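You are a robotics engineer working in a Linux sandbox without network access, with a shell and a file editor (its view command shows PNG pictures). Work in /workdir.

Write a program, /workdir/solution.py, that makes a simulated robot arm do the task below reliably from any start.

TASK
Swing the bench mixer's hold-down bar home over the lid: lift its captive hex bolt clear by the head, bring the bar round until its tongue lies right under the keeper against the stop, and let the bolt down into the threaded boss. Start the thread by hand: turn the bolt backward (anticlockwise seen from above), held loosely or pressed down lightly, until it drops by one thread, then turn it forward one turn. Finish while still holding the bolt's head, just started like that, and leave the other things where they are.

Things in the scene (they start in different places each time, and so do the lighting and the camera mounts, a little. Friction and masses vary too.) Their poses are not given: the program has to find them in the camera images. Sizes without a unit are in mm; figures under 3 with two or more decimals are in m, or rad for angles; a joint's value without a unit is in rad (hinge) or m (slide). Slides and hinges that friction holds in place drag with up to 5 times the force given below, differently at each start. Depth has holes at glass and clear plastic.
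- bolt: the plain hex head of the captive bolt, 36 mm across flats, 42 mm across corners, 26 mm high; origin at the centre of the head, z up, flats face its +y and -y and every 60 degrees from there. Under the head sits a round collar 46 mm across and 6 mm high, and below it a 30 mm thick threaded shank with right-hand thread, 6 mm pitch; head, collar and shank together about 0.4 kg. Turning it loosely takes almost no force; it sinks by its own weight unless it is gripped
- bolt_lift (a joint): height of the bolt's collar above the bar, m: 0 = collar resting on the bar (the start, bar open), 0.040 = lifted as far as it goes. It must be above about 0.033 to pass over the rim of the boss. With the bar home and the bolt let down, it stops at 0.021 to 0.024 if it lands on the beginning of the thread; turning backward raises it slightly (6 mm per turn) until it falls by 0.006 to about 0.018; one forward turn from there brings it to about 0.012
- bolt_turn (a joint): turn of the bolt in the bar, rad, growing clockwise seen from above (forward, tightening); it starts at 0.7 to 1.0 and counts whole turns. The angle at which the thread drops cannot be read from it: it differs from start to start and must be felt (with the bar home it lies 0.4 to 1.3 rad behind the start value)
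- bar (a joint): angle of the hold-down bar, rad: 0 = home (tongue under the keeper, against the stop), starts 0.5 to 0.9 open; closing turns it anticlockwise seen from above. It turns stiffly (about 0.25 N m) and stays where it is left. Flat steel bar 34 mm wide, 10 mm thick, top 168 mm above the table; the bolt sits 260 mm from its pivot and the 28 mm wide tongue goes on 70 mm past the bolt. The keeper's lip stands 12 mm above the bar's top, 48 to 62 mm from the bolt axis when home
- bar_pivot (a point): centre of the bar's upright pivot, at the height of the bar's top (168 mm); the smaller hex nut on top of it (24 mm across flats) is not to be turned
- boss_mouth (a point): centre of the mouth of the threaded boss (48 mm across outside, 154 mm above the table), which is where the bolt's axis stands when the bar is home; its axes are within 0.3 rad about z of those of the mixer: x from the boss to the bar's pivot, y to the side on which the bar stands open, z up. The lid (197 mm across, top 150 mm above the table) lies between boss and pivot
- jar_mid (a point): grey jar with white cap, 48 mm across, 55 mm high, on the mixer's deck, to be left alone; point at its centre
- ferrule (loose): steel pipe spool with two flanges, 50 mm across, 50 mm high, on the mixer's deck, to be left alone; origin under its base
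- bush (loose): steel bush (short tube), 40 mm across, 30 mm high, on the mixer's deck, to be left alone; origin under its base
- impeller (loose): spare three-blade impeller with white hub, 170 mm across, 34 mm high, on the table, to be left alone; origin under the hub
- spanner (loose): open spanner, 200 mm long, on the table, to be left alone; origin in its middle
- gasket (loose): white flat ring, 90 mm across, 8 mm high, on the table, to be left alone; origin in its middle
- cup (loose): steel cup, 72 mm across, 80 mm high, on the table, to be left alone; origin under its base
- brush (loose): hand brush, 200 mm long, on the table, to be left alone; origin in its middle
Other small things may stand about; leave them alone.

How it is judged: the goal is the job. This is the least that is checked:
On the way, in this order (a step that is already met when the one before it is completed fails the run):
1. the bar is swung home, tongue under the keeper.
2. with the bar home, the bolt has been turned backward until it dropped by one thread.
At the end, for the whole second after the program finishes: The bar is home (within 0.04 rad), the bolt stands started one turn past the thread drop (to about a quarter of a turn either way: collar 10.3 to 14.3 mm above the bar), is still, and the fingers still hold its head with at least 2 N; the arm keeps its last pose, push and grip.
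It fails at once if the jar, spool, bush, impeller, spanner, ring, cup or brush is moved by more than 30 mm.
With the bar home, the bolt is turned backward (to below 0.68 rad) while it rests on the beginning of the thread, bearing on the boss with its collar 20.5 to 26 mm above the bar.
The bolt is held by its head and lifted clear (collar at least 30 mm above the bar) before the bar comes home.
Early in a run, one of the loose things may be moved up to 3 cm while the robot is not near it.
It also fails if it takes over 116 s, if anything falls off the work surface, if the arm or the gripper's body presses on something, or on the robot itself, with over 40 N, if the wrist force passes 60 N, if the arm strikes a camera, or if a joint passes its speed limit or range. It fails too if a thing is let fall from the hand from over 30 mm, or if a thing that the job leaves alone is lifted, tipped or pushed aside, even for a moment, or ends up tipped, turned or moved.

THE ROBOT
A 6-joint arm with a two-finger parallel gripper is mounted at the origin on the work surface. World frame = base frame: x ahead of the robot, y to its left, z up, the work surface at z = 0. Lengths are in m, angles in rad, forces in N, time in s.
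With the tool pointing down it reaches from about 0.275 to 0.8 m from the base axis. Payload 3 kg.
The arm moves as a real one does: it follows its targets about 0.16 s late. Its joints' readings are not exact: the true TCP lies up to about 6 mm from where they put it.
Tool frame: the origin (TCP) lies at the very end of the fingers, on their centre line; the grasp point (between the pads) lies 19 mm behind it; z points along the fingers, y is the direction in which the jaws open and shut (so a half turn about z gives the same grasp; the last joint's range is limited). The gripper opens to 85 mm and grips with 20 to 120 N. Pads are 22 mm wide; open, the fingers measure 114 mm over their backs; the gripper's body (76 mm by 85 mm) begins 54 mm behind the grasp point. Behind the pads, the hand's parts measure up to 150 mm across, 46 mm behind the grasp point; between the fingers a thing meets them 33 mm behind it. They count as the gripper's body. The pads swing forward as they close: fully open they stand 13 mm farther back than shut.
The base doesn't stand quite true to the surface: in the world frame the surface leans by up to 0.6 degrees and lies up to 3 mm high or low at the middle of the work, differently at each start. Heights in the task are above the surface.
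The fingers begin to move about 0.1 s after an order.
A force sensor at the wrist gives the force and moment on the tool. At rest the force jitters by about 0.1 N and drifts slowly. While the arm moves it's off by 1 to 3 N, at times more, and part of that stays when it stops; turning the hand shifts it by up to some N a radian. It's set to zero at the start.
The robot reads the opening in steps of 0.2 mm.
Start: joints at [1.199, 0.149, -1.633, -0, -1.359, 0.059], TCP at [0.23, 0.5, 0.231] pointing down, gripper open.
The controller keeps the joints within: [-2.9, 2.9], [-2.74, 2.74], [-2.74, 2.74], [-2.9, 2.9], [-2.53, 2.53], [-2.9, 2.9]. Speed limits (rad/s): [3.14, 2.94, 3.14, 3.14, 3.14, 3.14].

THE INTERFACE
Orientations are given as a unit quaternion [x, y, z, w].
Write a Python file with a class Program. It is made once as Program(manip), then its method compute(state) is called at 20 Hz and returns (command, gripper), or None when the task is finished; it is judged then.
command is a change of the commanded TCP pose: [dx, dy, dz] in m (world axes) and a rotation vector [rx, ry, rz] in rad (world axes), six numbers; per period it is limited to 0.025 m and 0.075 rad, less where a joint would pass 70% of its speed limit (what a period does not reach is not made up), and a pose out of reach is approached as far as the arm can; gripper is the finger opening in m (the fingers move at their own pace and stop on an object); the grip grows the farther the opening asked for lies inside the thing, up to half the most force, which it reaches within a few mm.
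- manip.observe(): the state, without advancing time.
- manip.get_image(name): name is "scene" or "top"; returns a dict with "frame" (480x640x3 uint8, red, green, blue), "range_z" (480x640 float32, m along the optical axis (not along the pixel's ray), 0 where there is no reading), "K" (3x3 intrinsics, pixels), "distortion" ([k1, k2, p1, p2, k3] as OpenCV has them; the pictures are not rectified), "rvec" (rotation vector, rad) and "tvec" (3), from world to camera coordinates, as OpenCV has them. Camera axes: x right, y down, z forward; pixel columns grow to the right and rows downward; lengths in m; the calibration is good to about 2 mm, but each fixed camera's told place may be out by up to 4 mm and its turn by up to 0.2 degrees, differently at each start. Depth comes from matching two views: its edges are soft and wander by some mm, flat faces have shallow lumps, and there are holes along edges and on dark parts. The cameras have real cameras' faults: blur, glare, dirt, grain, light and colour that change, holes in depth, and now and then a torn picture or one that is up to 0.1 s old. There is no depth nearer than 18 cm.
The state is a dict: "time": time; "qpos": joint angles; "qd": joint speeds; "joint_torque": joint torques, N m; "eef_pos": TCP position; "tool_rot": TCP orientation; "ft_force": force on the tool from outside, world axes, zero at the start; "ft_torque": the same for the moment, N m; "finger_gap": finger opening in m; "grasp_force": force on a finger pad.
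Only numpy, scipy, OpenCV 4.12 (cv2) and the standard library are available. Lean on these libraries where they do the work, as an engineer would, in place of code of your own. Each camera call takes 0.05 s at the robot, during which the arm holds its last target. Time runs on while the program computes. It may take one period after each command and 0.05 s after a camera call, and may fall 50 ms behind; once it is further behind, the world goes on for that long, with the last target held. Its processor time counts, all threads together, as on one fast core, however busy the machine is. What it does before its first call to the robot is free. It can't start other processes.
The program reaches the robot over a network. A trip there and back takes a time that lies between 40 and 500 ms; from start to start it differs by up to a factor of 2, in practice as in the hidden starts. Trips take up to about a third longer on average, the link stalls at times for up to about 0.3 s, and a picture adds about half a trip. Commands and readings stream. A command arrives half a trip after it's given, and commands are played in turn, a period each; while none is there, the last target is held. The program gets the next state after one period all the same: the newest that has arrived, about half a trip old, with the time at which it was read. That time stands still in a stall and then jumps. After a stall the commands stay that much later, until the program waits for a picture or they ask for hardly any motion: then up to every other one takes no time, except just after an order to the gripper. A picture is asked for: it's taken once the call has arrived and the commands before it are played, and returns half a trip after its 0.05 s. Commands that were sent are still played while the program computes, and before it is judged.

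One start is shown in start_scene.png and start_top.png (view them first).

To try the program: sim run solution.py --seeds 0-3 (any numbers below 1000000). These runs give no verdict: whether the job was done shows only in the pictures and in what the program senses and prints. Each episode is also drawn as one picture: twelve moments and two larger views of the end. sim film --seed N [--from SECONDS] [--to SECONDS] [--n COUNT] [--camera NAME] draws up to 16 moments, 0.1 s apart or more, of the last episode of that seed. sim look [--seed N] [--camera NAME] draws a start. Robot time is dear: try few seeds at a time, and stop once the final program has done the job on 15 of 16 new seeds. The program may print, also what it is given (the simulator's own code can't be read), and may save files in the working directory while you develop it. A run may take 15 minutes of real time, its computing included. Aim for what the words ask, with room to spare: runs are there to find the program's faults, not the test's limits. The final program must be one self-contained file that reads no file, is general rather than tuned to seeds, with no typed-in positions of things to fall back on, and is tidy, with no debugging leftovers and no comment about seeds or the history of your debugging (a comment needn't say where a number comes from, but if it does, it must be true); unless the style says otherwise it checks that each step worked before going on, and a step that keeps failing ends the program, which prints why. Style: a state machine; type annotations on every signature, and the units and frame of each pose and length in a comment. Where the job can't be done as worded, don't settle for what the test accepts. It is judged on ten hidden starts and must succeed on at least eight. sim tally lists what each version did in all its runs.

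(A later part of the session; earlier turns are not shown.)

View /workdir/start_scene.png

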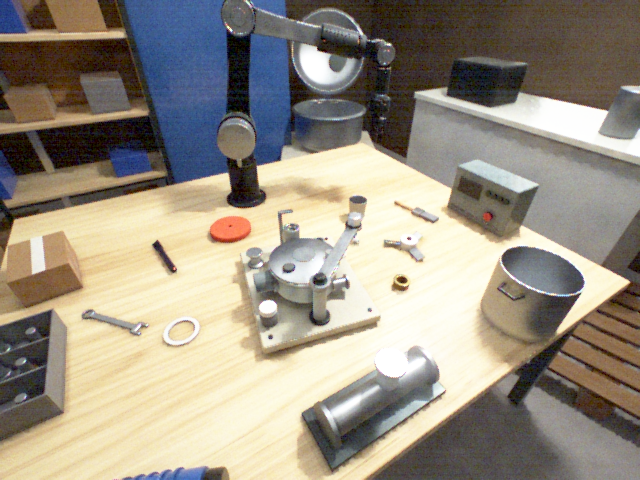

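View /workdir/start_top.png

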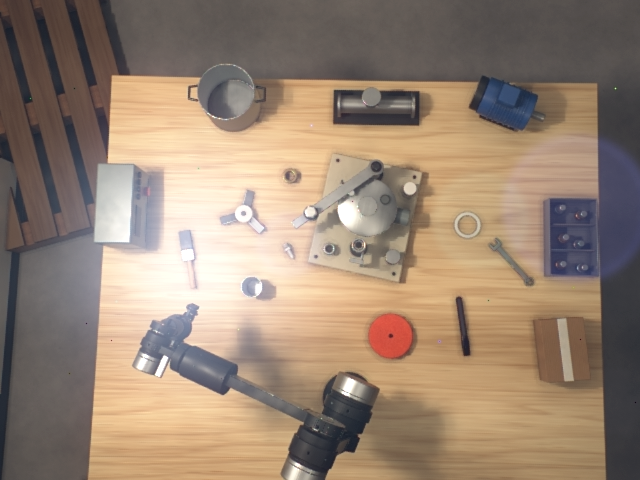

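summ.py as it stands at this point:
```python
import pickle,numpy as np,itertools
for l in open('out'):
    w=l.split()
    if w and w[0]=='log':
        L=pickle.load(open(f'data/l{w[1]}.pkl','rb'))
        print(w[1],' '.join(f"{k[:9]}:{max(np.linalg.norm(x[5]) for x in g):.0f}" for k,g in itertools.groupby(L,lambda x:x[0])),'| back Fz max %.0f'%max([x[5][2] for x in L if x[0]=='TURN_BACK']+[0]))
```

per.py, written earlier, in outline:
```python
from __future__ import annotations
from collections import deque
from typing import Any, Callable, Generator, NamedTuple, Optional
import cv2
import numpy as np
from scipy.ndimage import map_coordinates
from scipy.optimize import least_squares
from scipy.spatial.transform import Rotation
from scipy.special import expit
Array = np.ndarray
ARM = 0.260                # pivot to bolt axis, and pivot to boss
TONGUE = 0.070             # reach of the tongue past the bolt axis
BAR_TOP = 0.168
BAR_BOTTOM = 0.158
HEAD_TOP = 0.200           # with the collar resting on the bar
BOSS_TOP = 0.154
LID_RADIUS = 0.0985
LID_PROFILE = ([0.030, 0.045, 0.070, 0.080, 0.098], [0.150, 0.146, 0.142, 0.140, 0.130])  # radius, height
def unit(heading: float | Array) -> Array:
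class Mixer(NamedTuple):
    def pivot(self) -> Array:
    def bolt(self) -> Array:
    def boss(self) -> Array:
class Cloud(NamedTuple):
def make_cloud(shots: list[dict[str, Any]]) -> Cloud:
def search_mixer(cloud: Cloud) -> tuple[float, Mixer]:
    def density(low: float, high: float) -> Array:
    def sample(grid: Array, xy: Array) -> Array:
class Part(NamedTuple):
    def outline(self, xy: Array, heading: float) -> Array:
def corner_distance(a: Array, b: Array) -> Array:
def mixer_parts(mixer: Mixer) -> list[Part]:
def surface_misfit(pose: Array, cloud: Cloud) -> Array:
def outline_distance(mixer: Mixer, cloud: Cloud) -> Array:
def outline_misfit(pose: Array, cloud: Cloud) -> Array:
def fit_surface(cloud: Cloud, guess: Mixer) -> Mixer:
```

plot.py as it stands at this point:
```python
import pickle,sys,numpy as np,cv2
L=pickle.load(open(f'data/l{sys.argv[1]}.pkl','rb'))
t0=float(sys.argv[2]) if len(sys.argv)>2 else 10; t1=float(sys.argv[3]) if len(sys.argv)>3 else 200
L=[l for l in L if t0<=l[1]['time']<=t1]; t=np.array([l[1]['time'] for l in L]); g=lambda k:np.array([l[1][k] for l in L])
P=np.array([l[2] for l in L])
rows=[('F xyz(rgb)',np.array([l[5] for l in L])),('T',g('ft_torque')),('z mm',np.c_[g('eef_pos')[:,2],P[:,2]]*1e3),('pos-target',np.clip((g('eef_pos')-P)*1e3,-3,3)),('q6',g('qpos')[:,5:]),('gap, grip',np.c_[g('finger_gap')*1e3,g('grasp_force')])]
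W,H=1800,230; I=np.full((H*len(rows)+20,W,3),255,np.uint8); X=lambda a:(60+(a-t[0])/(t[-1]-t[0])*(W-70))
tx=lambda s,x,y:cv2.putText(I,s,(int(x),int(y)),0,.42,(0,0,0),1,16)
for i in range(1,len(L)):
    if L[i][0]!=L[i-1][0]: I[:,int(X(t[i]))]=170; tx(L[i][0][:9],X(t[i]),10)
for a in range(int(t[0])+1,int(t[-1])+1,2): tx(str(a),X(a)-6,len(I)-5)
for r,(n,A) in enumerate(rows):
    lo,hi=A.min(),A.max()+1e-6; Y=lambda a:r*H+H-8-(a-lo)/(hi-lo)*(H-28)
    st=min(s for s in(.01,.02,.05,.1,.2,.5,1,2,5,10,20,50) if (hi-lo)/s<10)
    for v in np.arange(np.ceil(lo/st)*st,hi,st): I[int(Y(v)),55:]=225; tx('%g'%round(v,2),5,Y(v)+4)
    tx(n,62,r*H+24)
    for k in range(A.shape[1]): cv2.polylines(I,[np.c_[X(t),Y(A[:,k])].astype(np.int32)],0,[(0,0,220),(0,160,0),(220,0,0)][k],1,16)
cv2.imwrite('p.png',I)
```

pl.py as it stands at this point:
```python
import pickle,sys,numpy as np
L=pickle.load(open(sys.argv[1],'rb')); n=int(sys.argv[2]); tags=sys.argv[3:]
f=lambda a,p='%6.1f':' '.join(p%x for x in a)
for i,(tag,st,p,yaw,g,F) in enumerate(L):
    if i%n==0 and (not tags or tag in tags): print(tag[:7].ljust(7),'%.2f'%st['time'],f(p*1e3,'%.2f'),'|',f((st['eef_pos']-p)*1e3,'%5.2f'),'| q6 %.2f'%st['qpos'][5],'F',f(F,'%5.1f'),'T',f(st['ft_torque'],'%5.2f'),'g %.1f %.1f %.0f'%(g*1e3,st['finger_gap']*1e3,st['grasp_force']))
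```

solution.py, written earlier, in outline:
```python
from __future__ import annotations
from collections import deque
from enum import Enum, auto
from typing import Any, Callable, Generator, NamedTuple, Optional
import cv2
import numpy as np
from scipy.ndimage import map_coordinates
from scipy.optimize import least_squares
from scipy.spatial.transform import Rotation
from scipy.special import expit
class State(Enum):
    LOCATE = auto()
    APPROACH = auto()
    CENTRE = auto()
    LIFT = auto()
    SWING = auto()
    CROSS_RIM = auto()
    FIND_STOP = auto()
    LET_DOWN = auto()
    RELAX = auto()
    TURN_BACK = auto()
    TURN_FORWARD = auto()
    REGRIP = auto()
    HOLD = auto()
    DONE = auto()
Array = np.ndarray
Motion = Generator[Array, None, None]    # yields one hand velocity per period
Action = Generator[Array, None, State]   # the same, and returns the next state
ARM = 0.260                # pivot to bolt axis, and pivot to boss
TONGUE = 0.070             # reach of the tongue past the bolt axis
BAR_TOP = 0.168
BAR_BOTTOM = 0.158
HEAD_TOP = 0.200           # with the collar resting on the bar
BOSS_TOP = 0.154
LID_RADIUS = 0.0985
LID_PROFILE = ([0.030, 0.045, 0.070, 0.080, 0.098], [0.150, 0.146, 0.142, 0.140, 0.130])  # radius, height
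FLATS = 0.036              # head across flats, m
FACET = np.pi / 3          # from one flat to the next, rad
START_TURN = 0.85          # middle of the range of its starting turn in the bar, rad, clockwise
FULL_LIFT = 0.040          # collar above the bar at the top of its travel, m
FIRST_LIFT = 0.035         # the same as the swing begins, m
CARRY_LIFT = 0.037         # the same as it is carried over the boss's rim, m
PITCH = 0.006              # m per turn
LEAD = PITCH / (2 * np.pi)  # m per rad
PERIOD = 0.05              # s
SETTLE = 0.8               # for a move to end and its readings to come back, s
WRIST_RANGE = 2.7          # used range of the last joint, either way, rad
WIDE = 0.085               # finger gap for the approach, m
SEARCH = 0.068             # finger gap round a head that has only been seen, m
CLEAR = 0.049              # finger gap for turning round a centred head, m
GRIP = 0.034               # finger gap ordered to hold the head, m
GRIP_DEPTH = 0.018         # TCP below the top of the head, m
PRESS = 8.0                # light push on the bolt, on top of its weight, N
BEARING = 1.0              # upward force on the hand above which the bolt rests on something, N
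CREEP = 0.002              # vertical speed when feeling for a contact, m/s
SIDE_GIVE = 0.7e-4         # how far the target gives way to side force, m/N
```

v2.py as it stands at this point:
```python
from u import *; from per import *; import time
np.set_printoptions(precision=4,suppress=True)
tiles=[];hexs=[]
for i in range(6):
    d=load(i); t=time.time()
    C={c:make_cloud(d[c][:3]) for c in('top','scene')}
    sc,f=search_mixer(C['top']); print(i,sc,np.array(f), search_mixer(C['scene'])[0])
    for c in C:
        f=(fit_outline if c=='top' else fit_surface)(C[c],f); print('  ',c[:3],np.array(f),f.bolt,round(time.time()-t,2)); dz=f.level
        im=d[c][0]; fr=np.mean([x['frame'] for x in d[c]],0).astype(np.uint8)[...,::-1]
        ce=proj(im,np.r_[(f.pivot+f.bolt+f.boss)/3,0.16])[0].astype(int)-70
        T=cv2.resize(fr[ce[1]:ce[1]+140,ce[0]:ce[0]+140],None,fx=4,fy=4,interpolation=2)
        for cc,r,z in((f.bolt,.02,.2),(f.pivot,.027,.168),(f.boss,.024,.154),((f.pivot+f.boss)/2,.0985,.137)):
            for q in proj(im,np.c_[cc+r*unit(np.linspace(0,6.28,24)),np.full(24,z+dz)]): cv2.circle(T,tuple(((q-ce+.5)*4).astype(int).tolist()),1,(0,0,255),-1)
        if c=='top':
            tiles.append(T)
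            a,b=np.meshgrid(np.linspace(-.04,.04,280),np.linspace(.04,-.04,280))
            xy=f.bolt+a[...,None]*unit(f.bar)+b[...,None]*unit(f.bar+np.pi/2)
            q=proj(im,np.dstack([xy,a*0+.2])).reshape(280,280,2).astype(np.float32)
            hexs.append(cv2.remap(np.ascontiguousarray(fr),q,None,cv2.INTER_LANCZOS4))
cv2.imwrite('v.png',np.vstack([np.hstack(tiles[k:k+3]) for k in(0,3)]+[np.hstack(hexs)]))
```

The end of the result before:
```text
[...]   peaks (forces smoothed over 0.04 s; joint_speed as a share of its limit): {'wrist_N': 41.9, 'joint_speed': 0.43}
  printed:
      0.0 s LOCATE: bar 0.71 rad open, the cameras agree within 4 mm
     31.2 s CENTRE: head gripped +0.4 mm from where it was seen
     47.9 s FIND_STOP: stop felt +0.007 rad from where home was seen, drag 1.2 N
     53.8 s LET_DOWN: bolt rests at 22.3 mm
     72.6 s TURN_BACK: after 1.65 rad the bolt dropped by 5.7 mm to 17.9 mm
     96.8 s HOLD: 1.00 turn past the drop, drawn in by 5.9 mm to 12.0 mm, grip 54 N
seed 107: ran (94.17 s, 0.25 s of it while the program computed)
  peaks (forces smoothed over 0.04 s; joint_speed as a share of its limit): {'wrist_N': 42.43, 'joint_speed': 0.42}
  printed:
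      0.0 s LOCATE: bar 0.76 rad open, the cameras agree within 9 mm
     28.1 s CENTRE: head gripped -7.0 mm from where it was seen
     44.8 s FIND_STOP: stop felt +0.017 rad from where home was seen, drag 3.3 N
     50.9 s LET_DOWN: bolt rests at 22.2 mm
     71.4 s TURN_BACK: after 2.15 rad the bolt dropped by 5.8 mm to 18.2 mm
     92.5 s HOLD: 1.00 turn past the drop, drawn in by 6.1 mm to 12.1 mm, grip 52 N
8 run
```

```bash
cd /workdir; cat > imtail.py <<'E'

_mc=make_cloud; _S=[]
def make_cloud(shots):
    _S.append(shots)
    if len(_S)==2:
        k=int(abs(_S[0][0]['tvec']).sum()*1e6); print('img',k); pickle.dump({'top':_S[0],'scene':_S[1]},open(f'/workdir/data/s{k}.pkl','wb'))
    return _mc(shots)
E
cat solution.py logtail.py imtail.py > dev.py; sim run dev.py --seeds 103-105 > out; grep peaks out; python3 summ.py
K=$(awk '$1=="img"{printf $2","}' out); sed -e "s/for i in range(6)/for i in ($K 0,1,2)/" -e 's/from per/from solution/' v2.py > v3.py; python3 v3.py;  python3 plot.py $(awk '$1=="log"{k=$2}END{print k}' out) 25
```

View /workdir/p.png

View /workdir/v.png

```text
  peaks (forces smoothed over 0.04 s; joint_speed as a share of its limit): {'wrist_N': 34.89, 'joint_speed': 0.42}
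  peaks (forces smoothed over 0.04 s; joint_speed as a share of its limit): {'wrist_N': 40.14, 'joint_speed': 0.42}
  peaks (forces smoothed over 0.04 s; joint_speed as a share of its limit): {'wrist_N': 43.5, 'joint_speed': 0.42}
728459 APPROACH:3 CENTRE:19 LIFT:11 SWING:20 CROSS_RIM:31 FIND_STOP:19 LET_DOWN:23 RELAX:25 TURN_BACK:20 TURN_FORW:30 REGRIP:27 TURN_FORW:35 HOLD:35 DONE:35 | back Fz max 19
755950 APPROACH:2 CENTRE:14 LIFT:6 SWING:14 CROSS_RIM:15 FIND_STOP:11 LET_DOWN:23 RELAX:24 TURN_BACK:17 TURN_FORW:19 REGRIP:17 TURN_FORW:40 HOLD:28 DONE:28 | back Fz max 15
748110 APPROACH:2 CENTRE:15 LIFT:7 SWING:16 CROSS_RIM:46 FIND_STOP:11 LET_DOWN:19 RELAX:20 TURN_BACK:23 TURN_FORW:17 REGRIP:16 TURN_FORW:25 HOLD:25 DONE:24 | back Fz max 21
3147610 0.9275367259979248 [ 0.7369 -0.0674  3.27    2.65    0.    ] 0.8166284561157227
   top [ 0.7284 -0.0699  3.3041  2.6194  0.    ] [0.503  0.0598] 0.3
   sce [ 0.7286 -0.0851  3.3375  2.6371 -0.0015] [0.501  0.0406] 0.45
3148717 0.9284743666648865 [ 0.7536 -0.0616  2.88    2.32    0.    ] 0.8369290828704834
   top [ 0.75   -0.054   2.9544  2.3461  0.    ] [0.568  0.1317] 0.33
   sce [ 0.7619 -0.0541  2.9561  2.3513 -0.0007] [0.579  0.1306] 0.43
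3172426 0.9283029437065125 [0.7656 0.0214 3.06   2.4    0.    ] 0.8438048362731934
   top [0.7574 0.0295 3.1457 2.4246 0.    ] [0.5614 0.2003] 0.32
   sce [0.7388 0.0213 3.1539 2.4201 0.0012] [0.5436 0.1931] 0.43
0 0.9100798964500427 [ 0.7513 -0.1371  2.82    2.14    0.    ] 0.7880964279174805
   top [ 0.7458 -0.1287  2.8865  2.1536  0.    ] [0.6027 0.0884] 0.29
   sce [ 0.7362 -0.1265  2.8969  2.1691  0.0022] [0.5898 0.0883] 0.41
1 0.8891603350639343 [0.7437 0.0523 3.33   2.61   0.    ] 0.7350732684135437
   top [0.7341 0.0502 3.3559 2.5892 0.    ] [0.5128 0.1867] 0.3
   sce [ 0.7403  0.0405  3.3695  2.6117 -0.0004] [0.5159 0.1719] 0.44
2 0.9011879563331604 [ 0.7325 -0.1334  2.85    2.05    0.    ] 0.7708626389503479
   top [ 0.7315 -0.1208  2.9353  2.0804  0.    ] [0.6047 0.1062] 0.3
   sce [ 0.723  -0.1183  2.9335  2.0831 -0.0006] [0.5956 0.1084] 0.41
```

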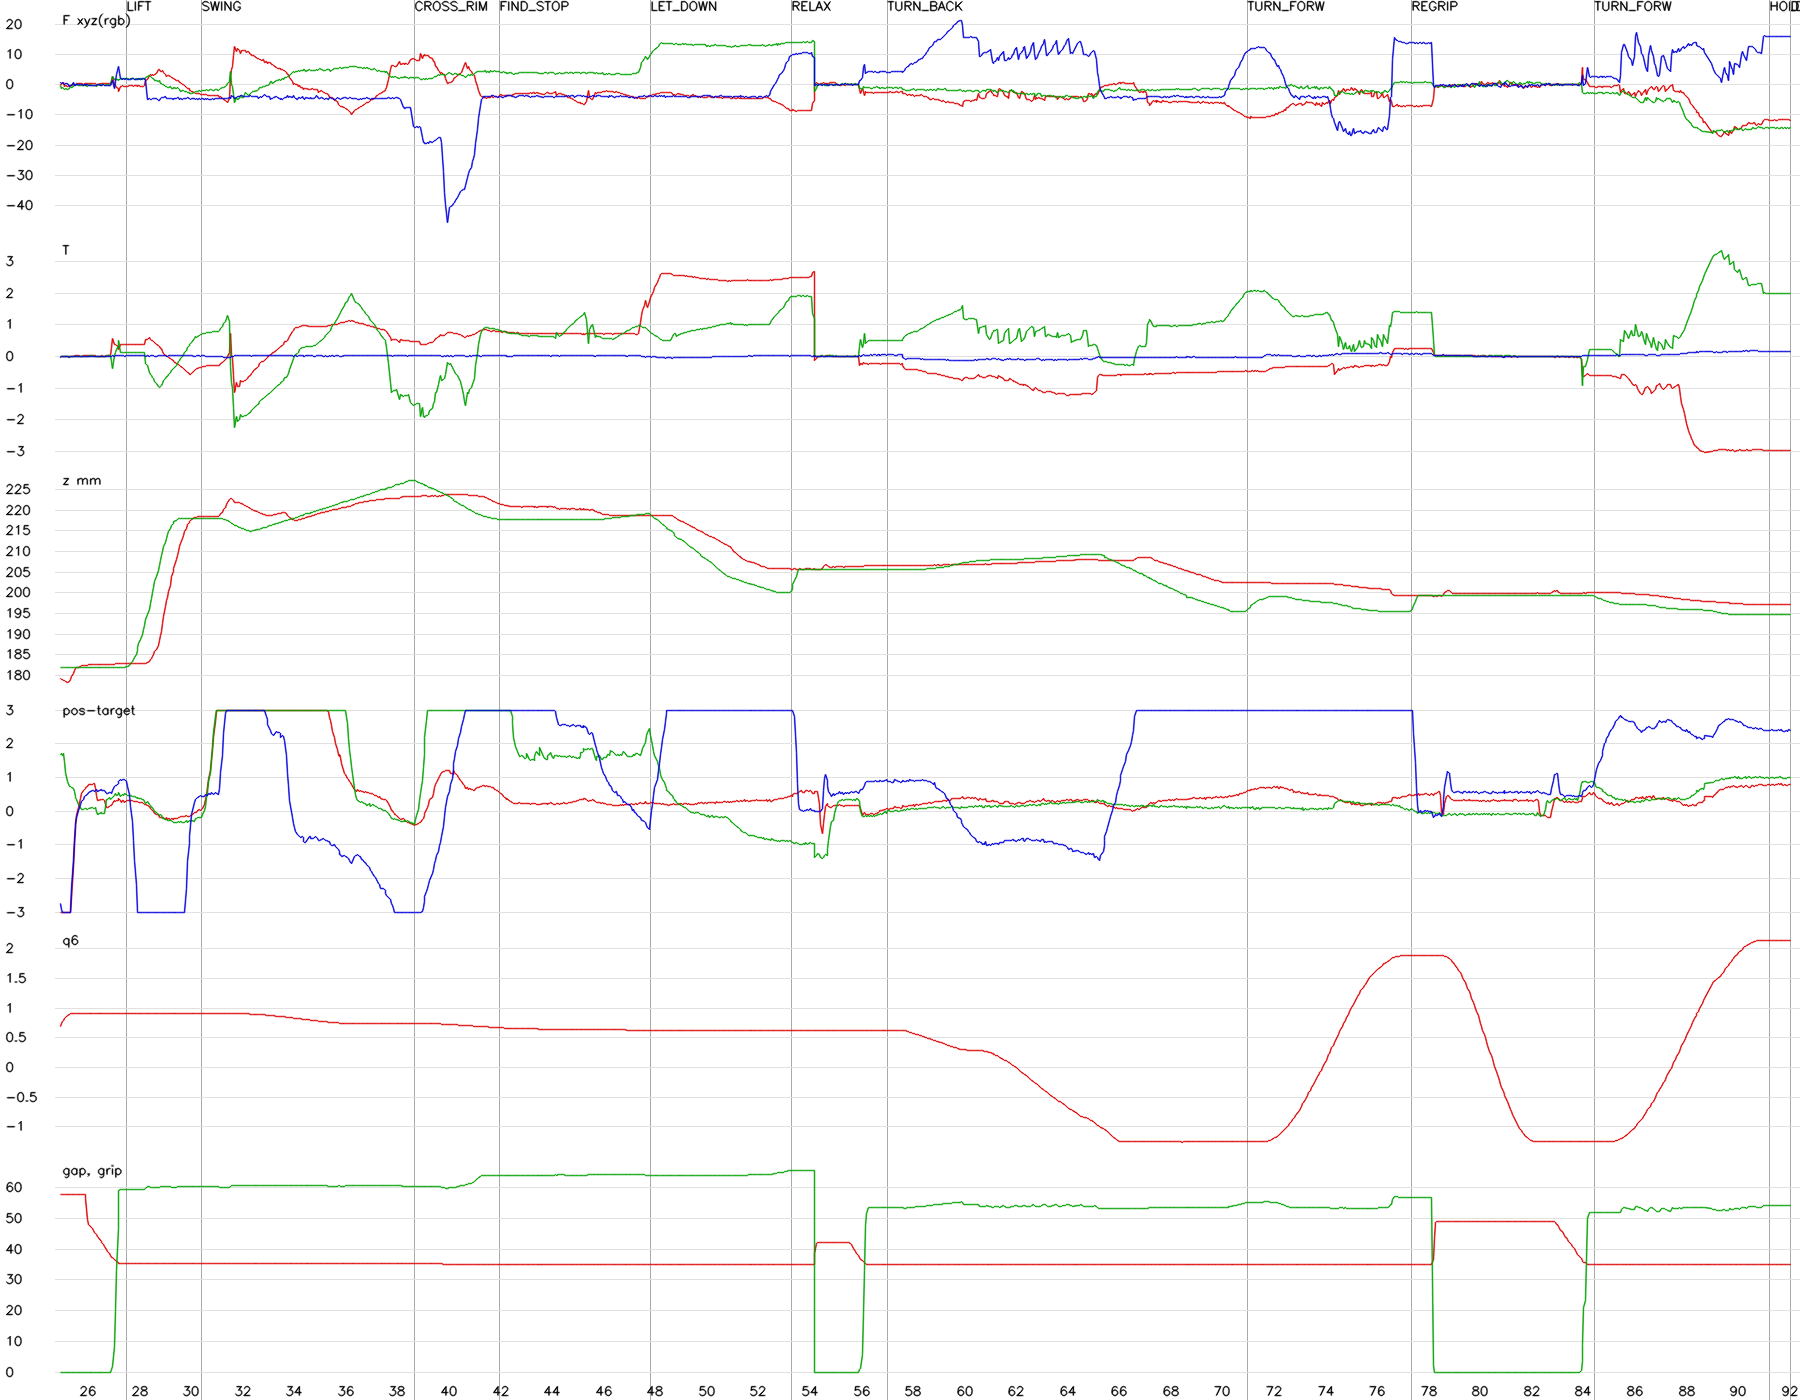

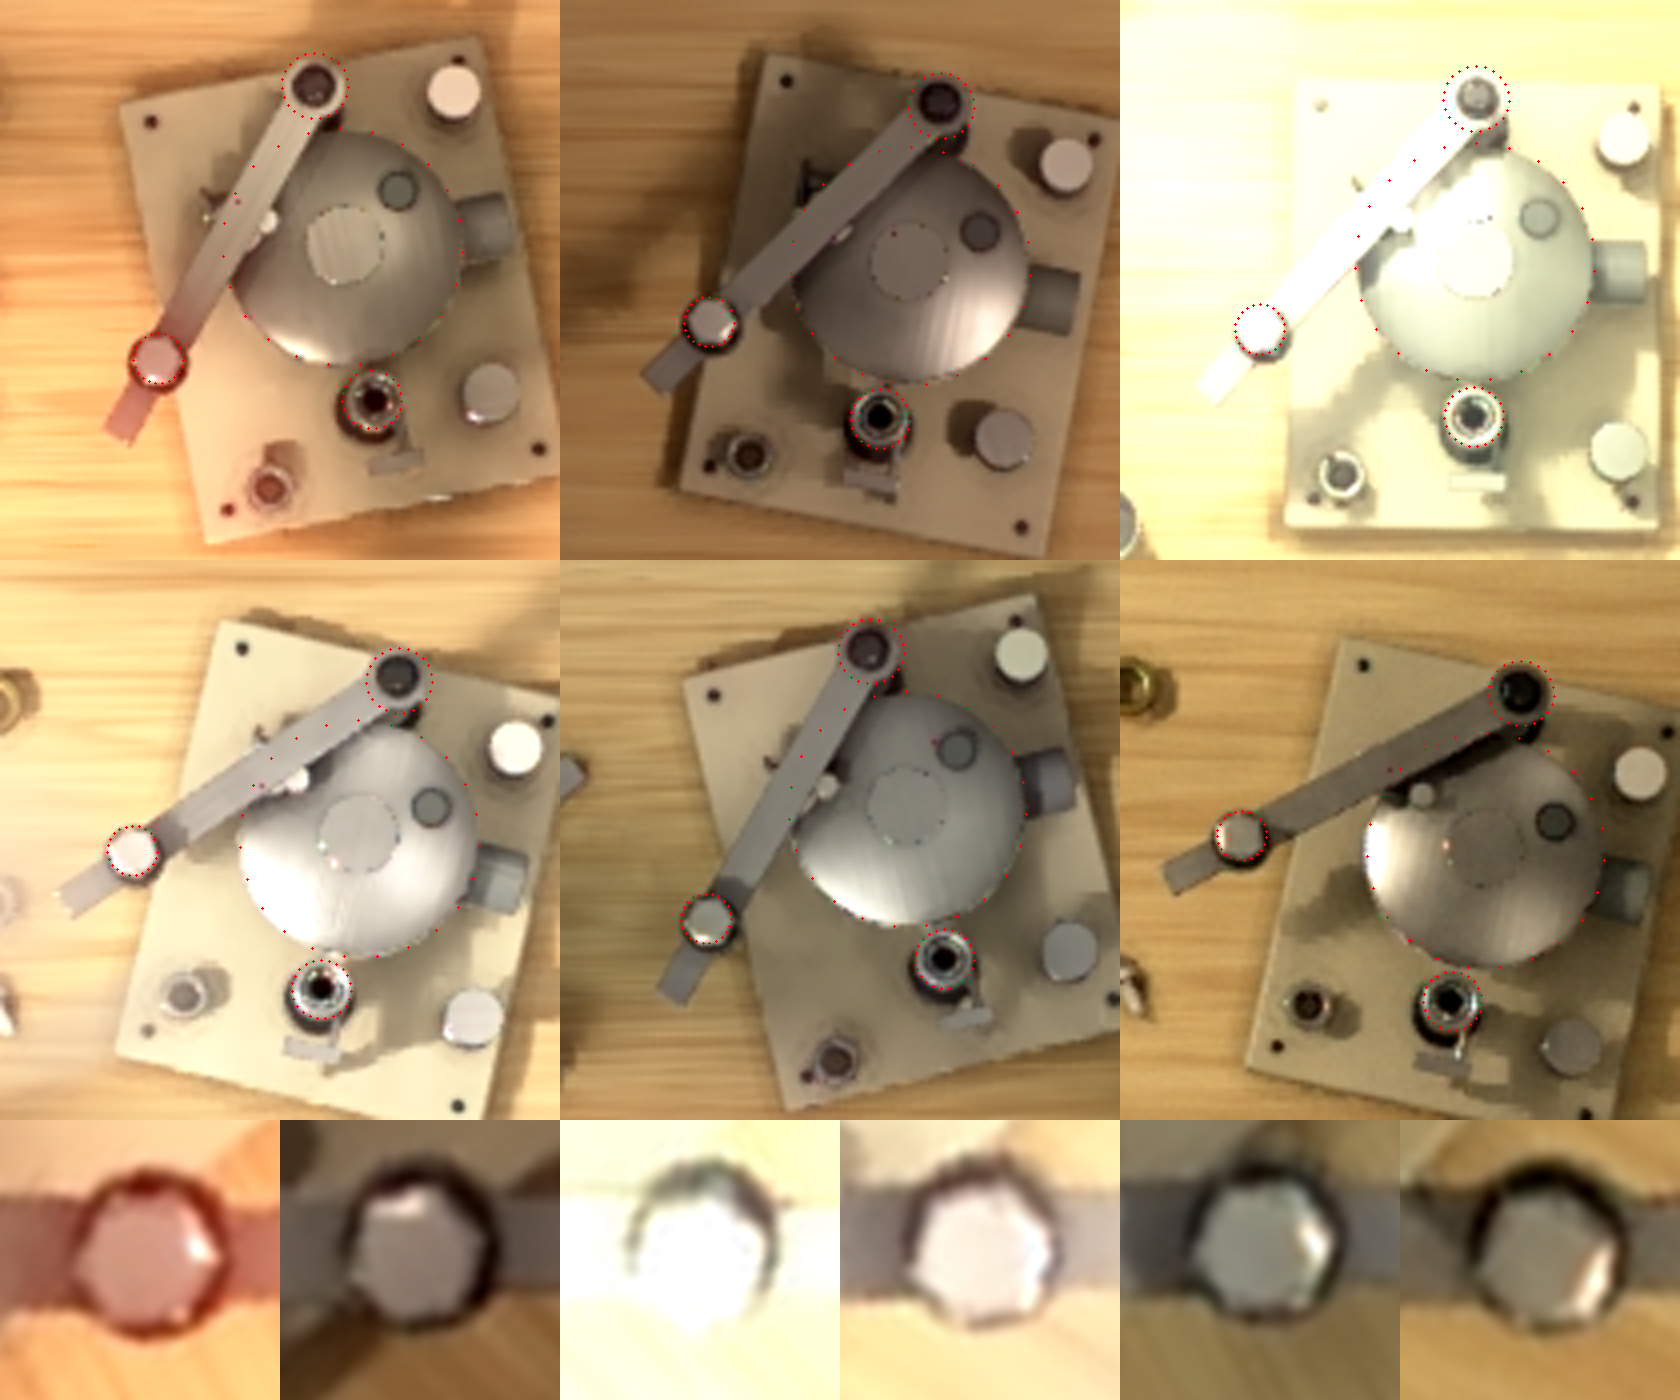

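```bash
cd /workdir; python3 pl.py data/l755950.pkl 6 REGRIP TURN_FORWARD HOLD | tail -42; echo; python3 pl.py data/l728459.pkl 6 REGRIP TURN_FORWARD HOLD | tail -32
```

```text
REGRIP  75.16 505.87 -2.10 198.03 |  0.45 -0.73 -0.11 | q6 1.36 F   0.7   0.5  -0.2 T  0.00 -0.01 -0.00 g 49.0 49.0 0
REGRIP  75.34 505.87 -2.10 198.03 |  0.46 -0.73 -0.08 | q6 1.14 F  -0.6   0.0   0.7 T -0.00 -0.01  0.00 g 49.0 49.0 0
REGRIP  75.74 505.87 -2.10 198.03 |  0.47 -0.73 -0.08 | q6 0.63 F   0.2   0.2   0.0 T -0.01  0.00 -0.00 g 49.0 49.0 0
REGRIP  76.06 505.87 -2.10 198.03 |  0.48 -0.73 -0.08 | q6 0.29 F  -0.4  -0.3   0.5 T -0.01 -0.00  0.00 g 49.0 49.0 0
REGRIP  76.37 505.87 -2.10 198.03 |  0.45 -0.74 -0.06 | q6 -0.10 F   0.5  -0.4   0.5 T  0.00 -0.01  0.01 g 49.0 49.0 0
REGRIP  76.63 505.87 -2.10 198.03 |  0.48 -0.72 -0.08 | q6 -0.41 F   0.3  -0.2  -0.0 T -0.01 -0.00  0.00 g 49.0 49.0 0
REGRIP  76.95 505.87 -2.10 198.03 |  0.47 -0.73 -0.08 | q6 -0.72 F  -0.0  -0.3  -0.2 T -0.00 -0.01  0.00 g 49.0 49.0 0
REGRIP  77.23 505.87 -2.10 198.03 |  0.46 -0.72 -0.09 | q6 -0.91 F   0.1  -0.4   0.2 T -0.00 -0.01  0.01 g 49.0 49.0 0
REGRIP  77.56 505.87 -2.10 198.03 |  0.41 -0.21 -0.18 | q6 -1.03 F   0.4  -0.4  -0.1 T -0.00 -0.00  0.00 g 49.0 49.0 0
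REGRIP  77.83 505.87 -2.10 198.03 | -0.09 -0.14 -0.18 | q6 -1.05 F   0.1   0.0  -0.1 T -0.01 -0.01 -0.00 g 48.4 49.0 0
REGRIP  78.13 505.87 -2.10 198.03 | -0.11 -0.14 -0.19 | q6 -1.05 F   0.1   0.0  -0.1 T -0.00 -0.00 -0.00 g 44.8 49.0 0
REGRIP  78.44 505.87 -2.10 198.03 | -0.08  0.47 -0.17 | q6 -1.05 F   0.3   0.0   0.1 T  0.01 -0.01 -0.00 g 41.2 47.7 0
REGRIP  78.75 505.87 -2.10 198.03 | -0.14  1.01 -0.26 | q6 -1.05 F   0.0   0.2   0.0 T -0.00  0.00 -0.00 g 37.6 44.3 0
REGRIP  79.05 505.87 -2.10 198.03 |  0.03  1.00  0.64 | q6 -1.05 F   0.1  -0.0   0.1 T -0.01 -0.00  0.00 g 34.0 40.7 0
REGRIP  79.30 505.87 -2.10 198.03 |  0.08  0.99  0.64 | q6 -1.05 F   1.9  -1.0   0.2 T -0.18 -0.31 -0.01 g 34.0 37.8 1
REGRIP  79.65 505.87 -2.10 198.03 |  0.72  0.96  1.29 | q6 -1.05 F   2.4  -4.0   0.1 T -0.81 -0.36 -0.01 g 34.0 34.9 49
TURN_FO 79.96 505.99 -2.01 197.72 |  0.60  0.88  1.61 | q6 -1.05 F   2.4  -4.0   0.1 T -0.81 -0.36 -0.01 g 34.0 34.9 49
TURN_FO 80.22 506.26 -1.79 197.00 |  0.28  0.64  2.30 | q6 -1.05 F   2.4  -4.0   0.2 T -0.82 -0.37 -0.01 g 34.0 34.9 49
TURN_FO 80.50 506.44 -1.65 196.52 |  0.16  0.54  2.85 | q6 -1.05 F   2.3  -4.1   0.1 T -0.81 -0.37 -0.01 g 34.0 34.9 49
TURN_FO 80.86 506.57 -1.57 196.15 |  0.04  0.43  3.22 | q6 -1.02 F   4.2  -4.3  -1.3 T -0.93 -0.74  0.05 g 34.0 34.9 49
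TURN_FO 81.16 506.76 -1.53 195.78 | -0.06  0.41  3.58 | q6 -0.95 F   7.9  -5.1  -3.7 T -1.02 -1.55  0.05 g 34.0 34.9 49
TURN_FO 81.46 506.99 -1.51 195.46 | -0.05  0.40  3.89 | q6 -0.83 F   8.1  -4.9  -3.3 T -0.97 -1.46  0.06 g 34.0 34.9 49
TURN_FO 81.76 507.24 -1.50 195.22 | -0.03  0.42  4.11 | q6 -0.68 F   8.1  -4.9  -3.7 T -0.97 -1.54  0.05 g 34.0 34.9 49
TURN_FO 82.07 507.53 -1.49 195.05 |  0.02  0.40  4.31 | q6 -0.48 F   8.4  -4.9  -3.8 T -0.97 -1.63  0.05 g 34.0 34.9 49
TURN_FO 82.30 507.84 -1.48 194.96 | -0.06  0.39  4.43 | q6 -0.31 F  11.4  -5.7  -3.3 T -1.07 -2.06  0.05 g 34.0 34.9 49
TURN_FO 82.61 508.14 -1.49 194.88 | -0.08  0.39  4.68 | q6 -0.06 F   8.2  -7.8  -6.9 T -1.67 -1.58  0.07 g 34.0 34.9 48
TURN_FO 82.95 508.35 -1.77 194.49 | -0.35  0.41  4.98 | q6 0.23 F  10.0 -20.3 -17.3 T -4.45 -1.84  0.16 g 34.0 34.9 48
TURN_FO 83.27 508.43 -2.29 193.84 | -0.55  0.61  5.53 | q6 0.52 F   6.8 -26.4 -22.5 T -5.84 -0.91  0.21 g 34.0 34.9 48
TURN_FO 83.53 508.27 -2.83 193.55 | -0.51  0.92  5.54 | q6 0.77 F  -1.1 -29.7 -11.2 T -6.47  0.65  0.18 g 34.0 34.9 50
TURN_FO 83.78 507.90 -3.29 193.57 | -0.33  1.20  5.33 | q6 1.00 F  -9.5 -29.8  -7.8 T -6.44  2.23  0.19 g 34.0 34.9 50
TURN_FO 84.07 507.42 -3.63 193.60 | -0.22  1.47  5.12 | q6 1.25 F -12.5 -30.2  -8.2 T -6.39  2.81  0.19 g 34.0 34.9 50
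TURN_FO 84.38 506.94 -3.83 193.39 | -0.10  1.75  5.22 | q6 1.49 F -14.6 -29.4 -16.0 T -6.03  3.28  0.23 g 34.0 34.9 49
TURN_FO 84.78 506.45 -3.90 192.89 | -0.03  1.87  5.60 | q6 1.79 F -14.5 -25.7 -26.8 T -5.38  3.21  0.28 g 34.0 34.9 48
TURN_FO 85.03 506.02 -3.87 192.46 |  0.12  1.83  5.76 | q6 1.95 F -14.9 -24.3 -18.1 T -5.11  2.97  0.22 g 34.0 34.9 49
TURN_FO 85.35 505.65 -3.82 192.40 |  0.23  1.78  5.55 | q6 2.13 F -14.5 -23.6 -11.9 T -5.09  2.82  0.22 g 34.0 34.9 50
TURN_FO 85.67 505.32 -3.80 192.62 |  0.40  1.68  5.20 | q6 2.23 F -14.7 -24.7  -7.1 T -5.26  2.72  0.19 g 34.0 34.9 50
TURN_FO 85.96 505.07 -3.81 192.62 |  0.51  1.69  5.05 | q6 2.31 F -14.6 -24.2  -3.0 T -5.41  2.55  0.17 g 34.0 34.9 51
TURN_FO 86.27 504.86 -3.82 192.42 |  0.61  1.70  5.14 | q6 2.36 F -14.1 -24.5  -0.5 T -5.49  2.41  0.16 g 34.0 34.9 51
TURN_FO 86.53 504.74 -3.83 192.12 |  0.72  1.67  5.41 | q6 2.36 F -12.9 -24.6   2.8 T -5.55  2.21  0.14 g 34.0 34.9 52
TURN_FO 86.86 504.67 -3.86 192.12 |  0.76  1.66  5.37 | q6 2.36 F -11.7 -25.3   5.4 T -5.67  1.86  0.10 g 34.0 34.9 52
HOLD    87.08 504.66 -3.86 192.12 |  0.73  1.67  5.29 | q6 2.36 F -10.0 -25.8   5.5 T -5.75  1.55  0.08 g 34.0 34.9 52
HOLD    87.45 504.66 -3.86 192.12 |  0.73  1.70  5.32 | q6 2.36 F -10.2 -25.3   5.3 T -5.75  1.54  0.09 g 34.0 34.9 52

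REGRIP  83.23 472.54 -124.26 198.60 | -0.85 -0.38  0.43 | q6 -0.74 F  -6.8  -3.0  -0.9 T -0.00  0.00  0.00 g 49.0 49.0 0
REGRIP  83.53 472.54 -124.26 198.60 |  0.10 -0.32  0.78 | q6 -0.74 F   0.2   0.2  -0.2 T  0.01  0.00  0.00 g 46.6 49.0 0
REGRIP  83.83 472.54 -124.26 198.60 |  0.39  0.21  0.77 | q6 -0.74 F  -0.2   0.2  -0.1 T -0.00  0.01 -0.00 g 43.0 47.9 0
REGRIP  84.13 472.54 -124.26 198.60 |  0.40  0.21  0.80 | q6 -0.74 F  -0.2   0.2   0.0 T  0.00  0.01  0.01 g 39.4 44.0 0
REGRIP  84.44 472.54 -124.26 198.60 |  0.40  0.22  0.77 | q6 -0.74 F  -0.2   0.1   0.2 T  0.00  0.01  0.00 g 35.8 40.2 0
REGRIP  84.74 472.54 -124.26 198.60 |  1.16 -0.00  1.11 | q6 -0.74 F   2.3  -3.6   0.1 T -0.71 -0.45 -0.03 g 34.0 37.1 2
REGRIP  85.04 472.54 -124.26 198.60 |  1.36 -0.02  1.38 | q6 -0.74 F  -2.8  -1.2   8.3 T -0.12  0.70 -0.06 g 34.0 35.1 51
REGRIP  85.33 472.54 -124.26 198.60 |  1.38 -0.04  1.40 | q6 -0.74 F  -2.6  -0.8   8.3 T -0.12  0.71 -0.07 g 34.0 35.1 51
TURN_FO 85.61 472.91 -124.29 198.26 |  1.02 -0.00  1.76 | q6 -0.74 F  -3.0  -0.8   8.1 T -0.12  0.71 -0.07 g 34.0 35.1 51
TURN_FO 85.92 473.21 -124.32 197.95 |  0.76  0.01  2.07 | q6 -0.74 F  -2.6  -1.3   7.7 T -0.16  0.67 -0.01 g 34.0 35.1 50
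TURN_FO 86.23 473.41 -124.36 197.65 |  0.53  0.03  2.32 | q6 -0.70 F  -1.5  -2.4   5.3 T -0.47  0.33  0.03 g 34.0 35.1 50
TURN_FO 86.54 473.59 -124.43 197.34 |  0.53  0.06  2.43 | q6 -0.61 F  -4.0  -2.6  10.4 T -0.49  0.86  0.05 g 34.0 35.1 51
TURN_FO 86.83 473.71 -124.52 197.26 |  0.56  0.05  2.42 | q6 -0.49 F  -4.5  -4.9  10.4 T -1.01  0.86  0.06 g 34.0 35.1 51
TURN_FO 87.13 473.81 -124.66 197.14 |  0.50  0.17  2.37 | q6 -0.32 F  -4.3  -5.9  10.4 T -1.15  0.85  0.07 g 34.0 35.1 51
TURN_FO 87.42 473.86 -124.75 196.92 |  0.39  0.28  2.36 | q6 -0.13 F  -5.0  -6.8  10.0 T -1.14  0.95  0.06 g 34.0 35.1 51
TURN_FO 87.74 473.86 -124.81 196.71 |  0.33  0.35  2.32 | q6 0.12 F  -6.6  -6.9   9.7 T -1.17  1.16  0.07 g 34.0 35.1 51
TURN_FO 88.03 473.78 -124.86 196.48 |  0.33  0.37  2.35 | q6 0.37 F  -9.0  -9.0   9.8 T -1.61  1.68  0.08 g 34.0 35.1 51
TURN_FO 88.31 473.59 -125.04 196.21 |  0.39  0.46  2.50 | q6 0.61 F -13.7 -13.4   7.6 T -2.66  2.63  0.11 g 34.0 35.1 51
TURN_FO 88.63 473.26 -125.28 195.94 |  0.56  0.62  2.65 | q6 0.91 F -20.5 -16.8   7.2 T -3.35  4.12  0.13 g 34.0 35.1 51
TURN_FO 88.94 472.80 -125.49 195.60 |  0.79  0.82  2.85 | q6 1.20 F -29.0 -17.3   2.1 T -3.41  5.53  0.14 g 34.0 35.1 51
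TURN_FO 89.23 472.28 -125.59 195.18 |  1.03  0.99  3.21 | q6 1.46 F -30.9 -16.0  -1.5 T -3.19  5.78  0.13 g 34.0 35.1 51
TURN_FO 89.53 471.81 -125.59 194.85 |  1.23  1.08  3.34 | q6 1.70 F -31.3 -15.2   2.3 T -2.95  5.87  0.14 g 34.0 35.1 51
TURN_FO 89.84 471.45 -125.56 194.93 |  1.35  1.07  2.97 | q6 1.95 F -28.7 -13.8  10.9 T -2.87  5.18  0.14 g 34.0 35.1 52
TURN_FO 90.14 471.18 -125.53 195.14 |  1.49  1.06  2.62 | q6 2.15 F -29.0 -14.8  12.5 T -3.12  4.81  0.16 g 34.0 35.1 52
TURN_FO 90.44 470.97 -125.52 195.30 |  1.57  1.08  2.32 | q6 2.31 F -28.9 -15.3  13.2 T -3.45  4.62  0.16 g 34.0 35.1 52
TURN_FO 90.73 470.79 -125.52 195.40 |  1.66  1.10  2.12 | q6 2.43 F -27.9 -15.4  13.7 T -3.59  4.58  0.15 g 34.0 35.1 52
TURN_FO 91.03 470.68 -125.52 195.46 |  1.69  1.11  1.91 | q6 2.52 F -27.1 -15.7  13.5 T -3.69  4.42  0.16 g 34.0 35.1 52
TURN_FO 91.32 470.59 -125.52 195.46 |  1.73  1.09  1.90 | q6 2.56 F -27.1 -15.6  14.2 T -3.74  4.41  0.15 g 34.0 35.1 52
TURN_FO 91.64 470.53 -125.52 195.46 |  1.76  1.09  1.85 | q6 2.56 F -27.0 -16.1  15.1 T -3.79  4.35  0.14 g 34.0 35.1 53
TURN_FO 91.94 470.49 -125.52 195.46 |  1.81  1.13  1.88 | q6 2.56 F -26.9 -15.9  15.6 T -3.79  4.32  0.15 g 34.0 35.1 53
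HOLD    92.24 470.49 -125.53 195.46 |  1.79  1.11  1.85 | q6 2.56 F -26.6 -16.0  16.2 T -3.80  4.31  0.15 g 34.0 35.1 53
HOLD    92.53 470.49 -125.53 195.46 |  1.84  1.09  1.91 | q6 2.56 F -26.9 -16.0  16.3 T -3.80  4.30  0.14 g 34.0 35.1 53
```

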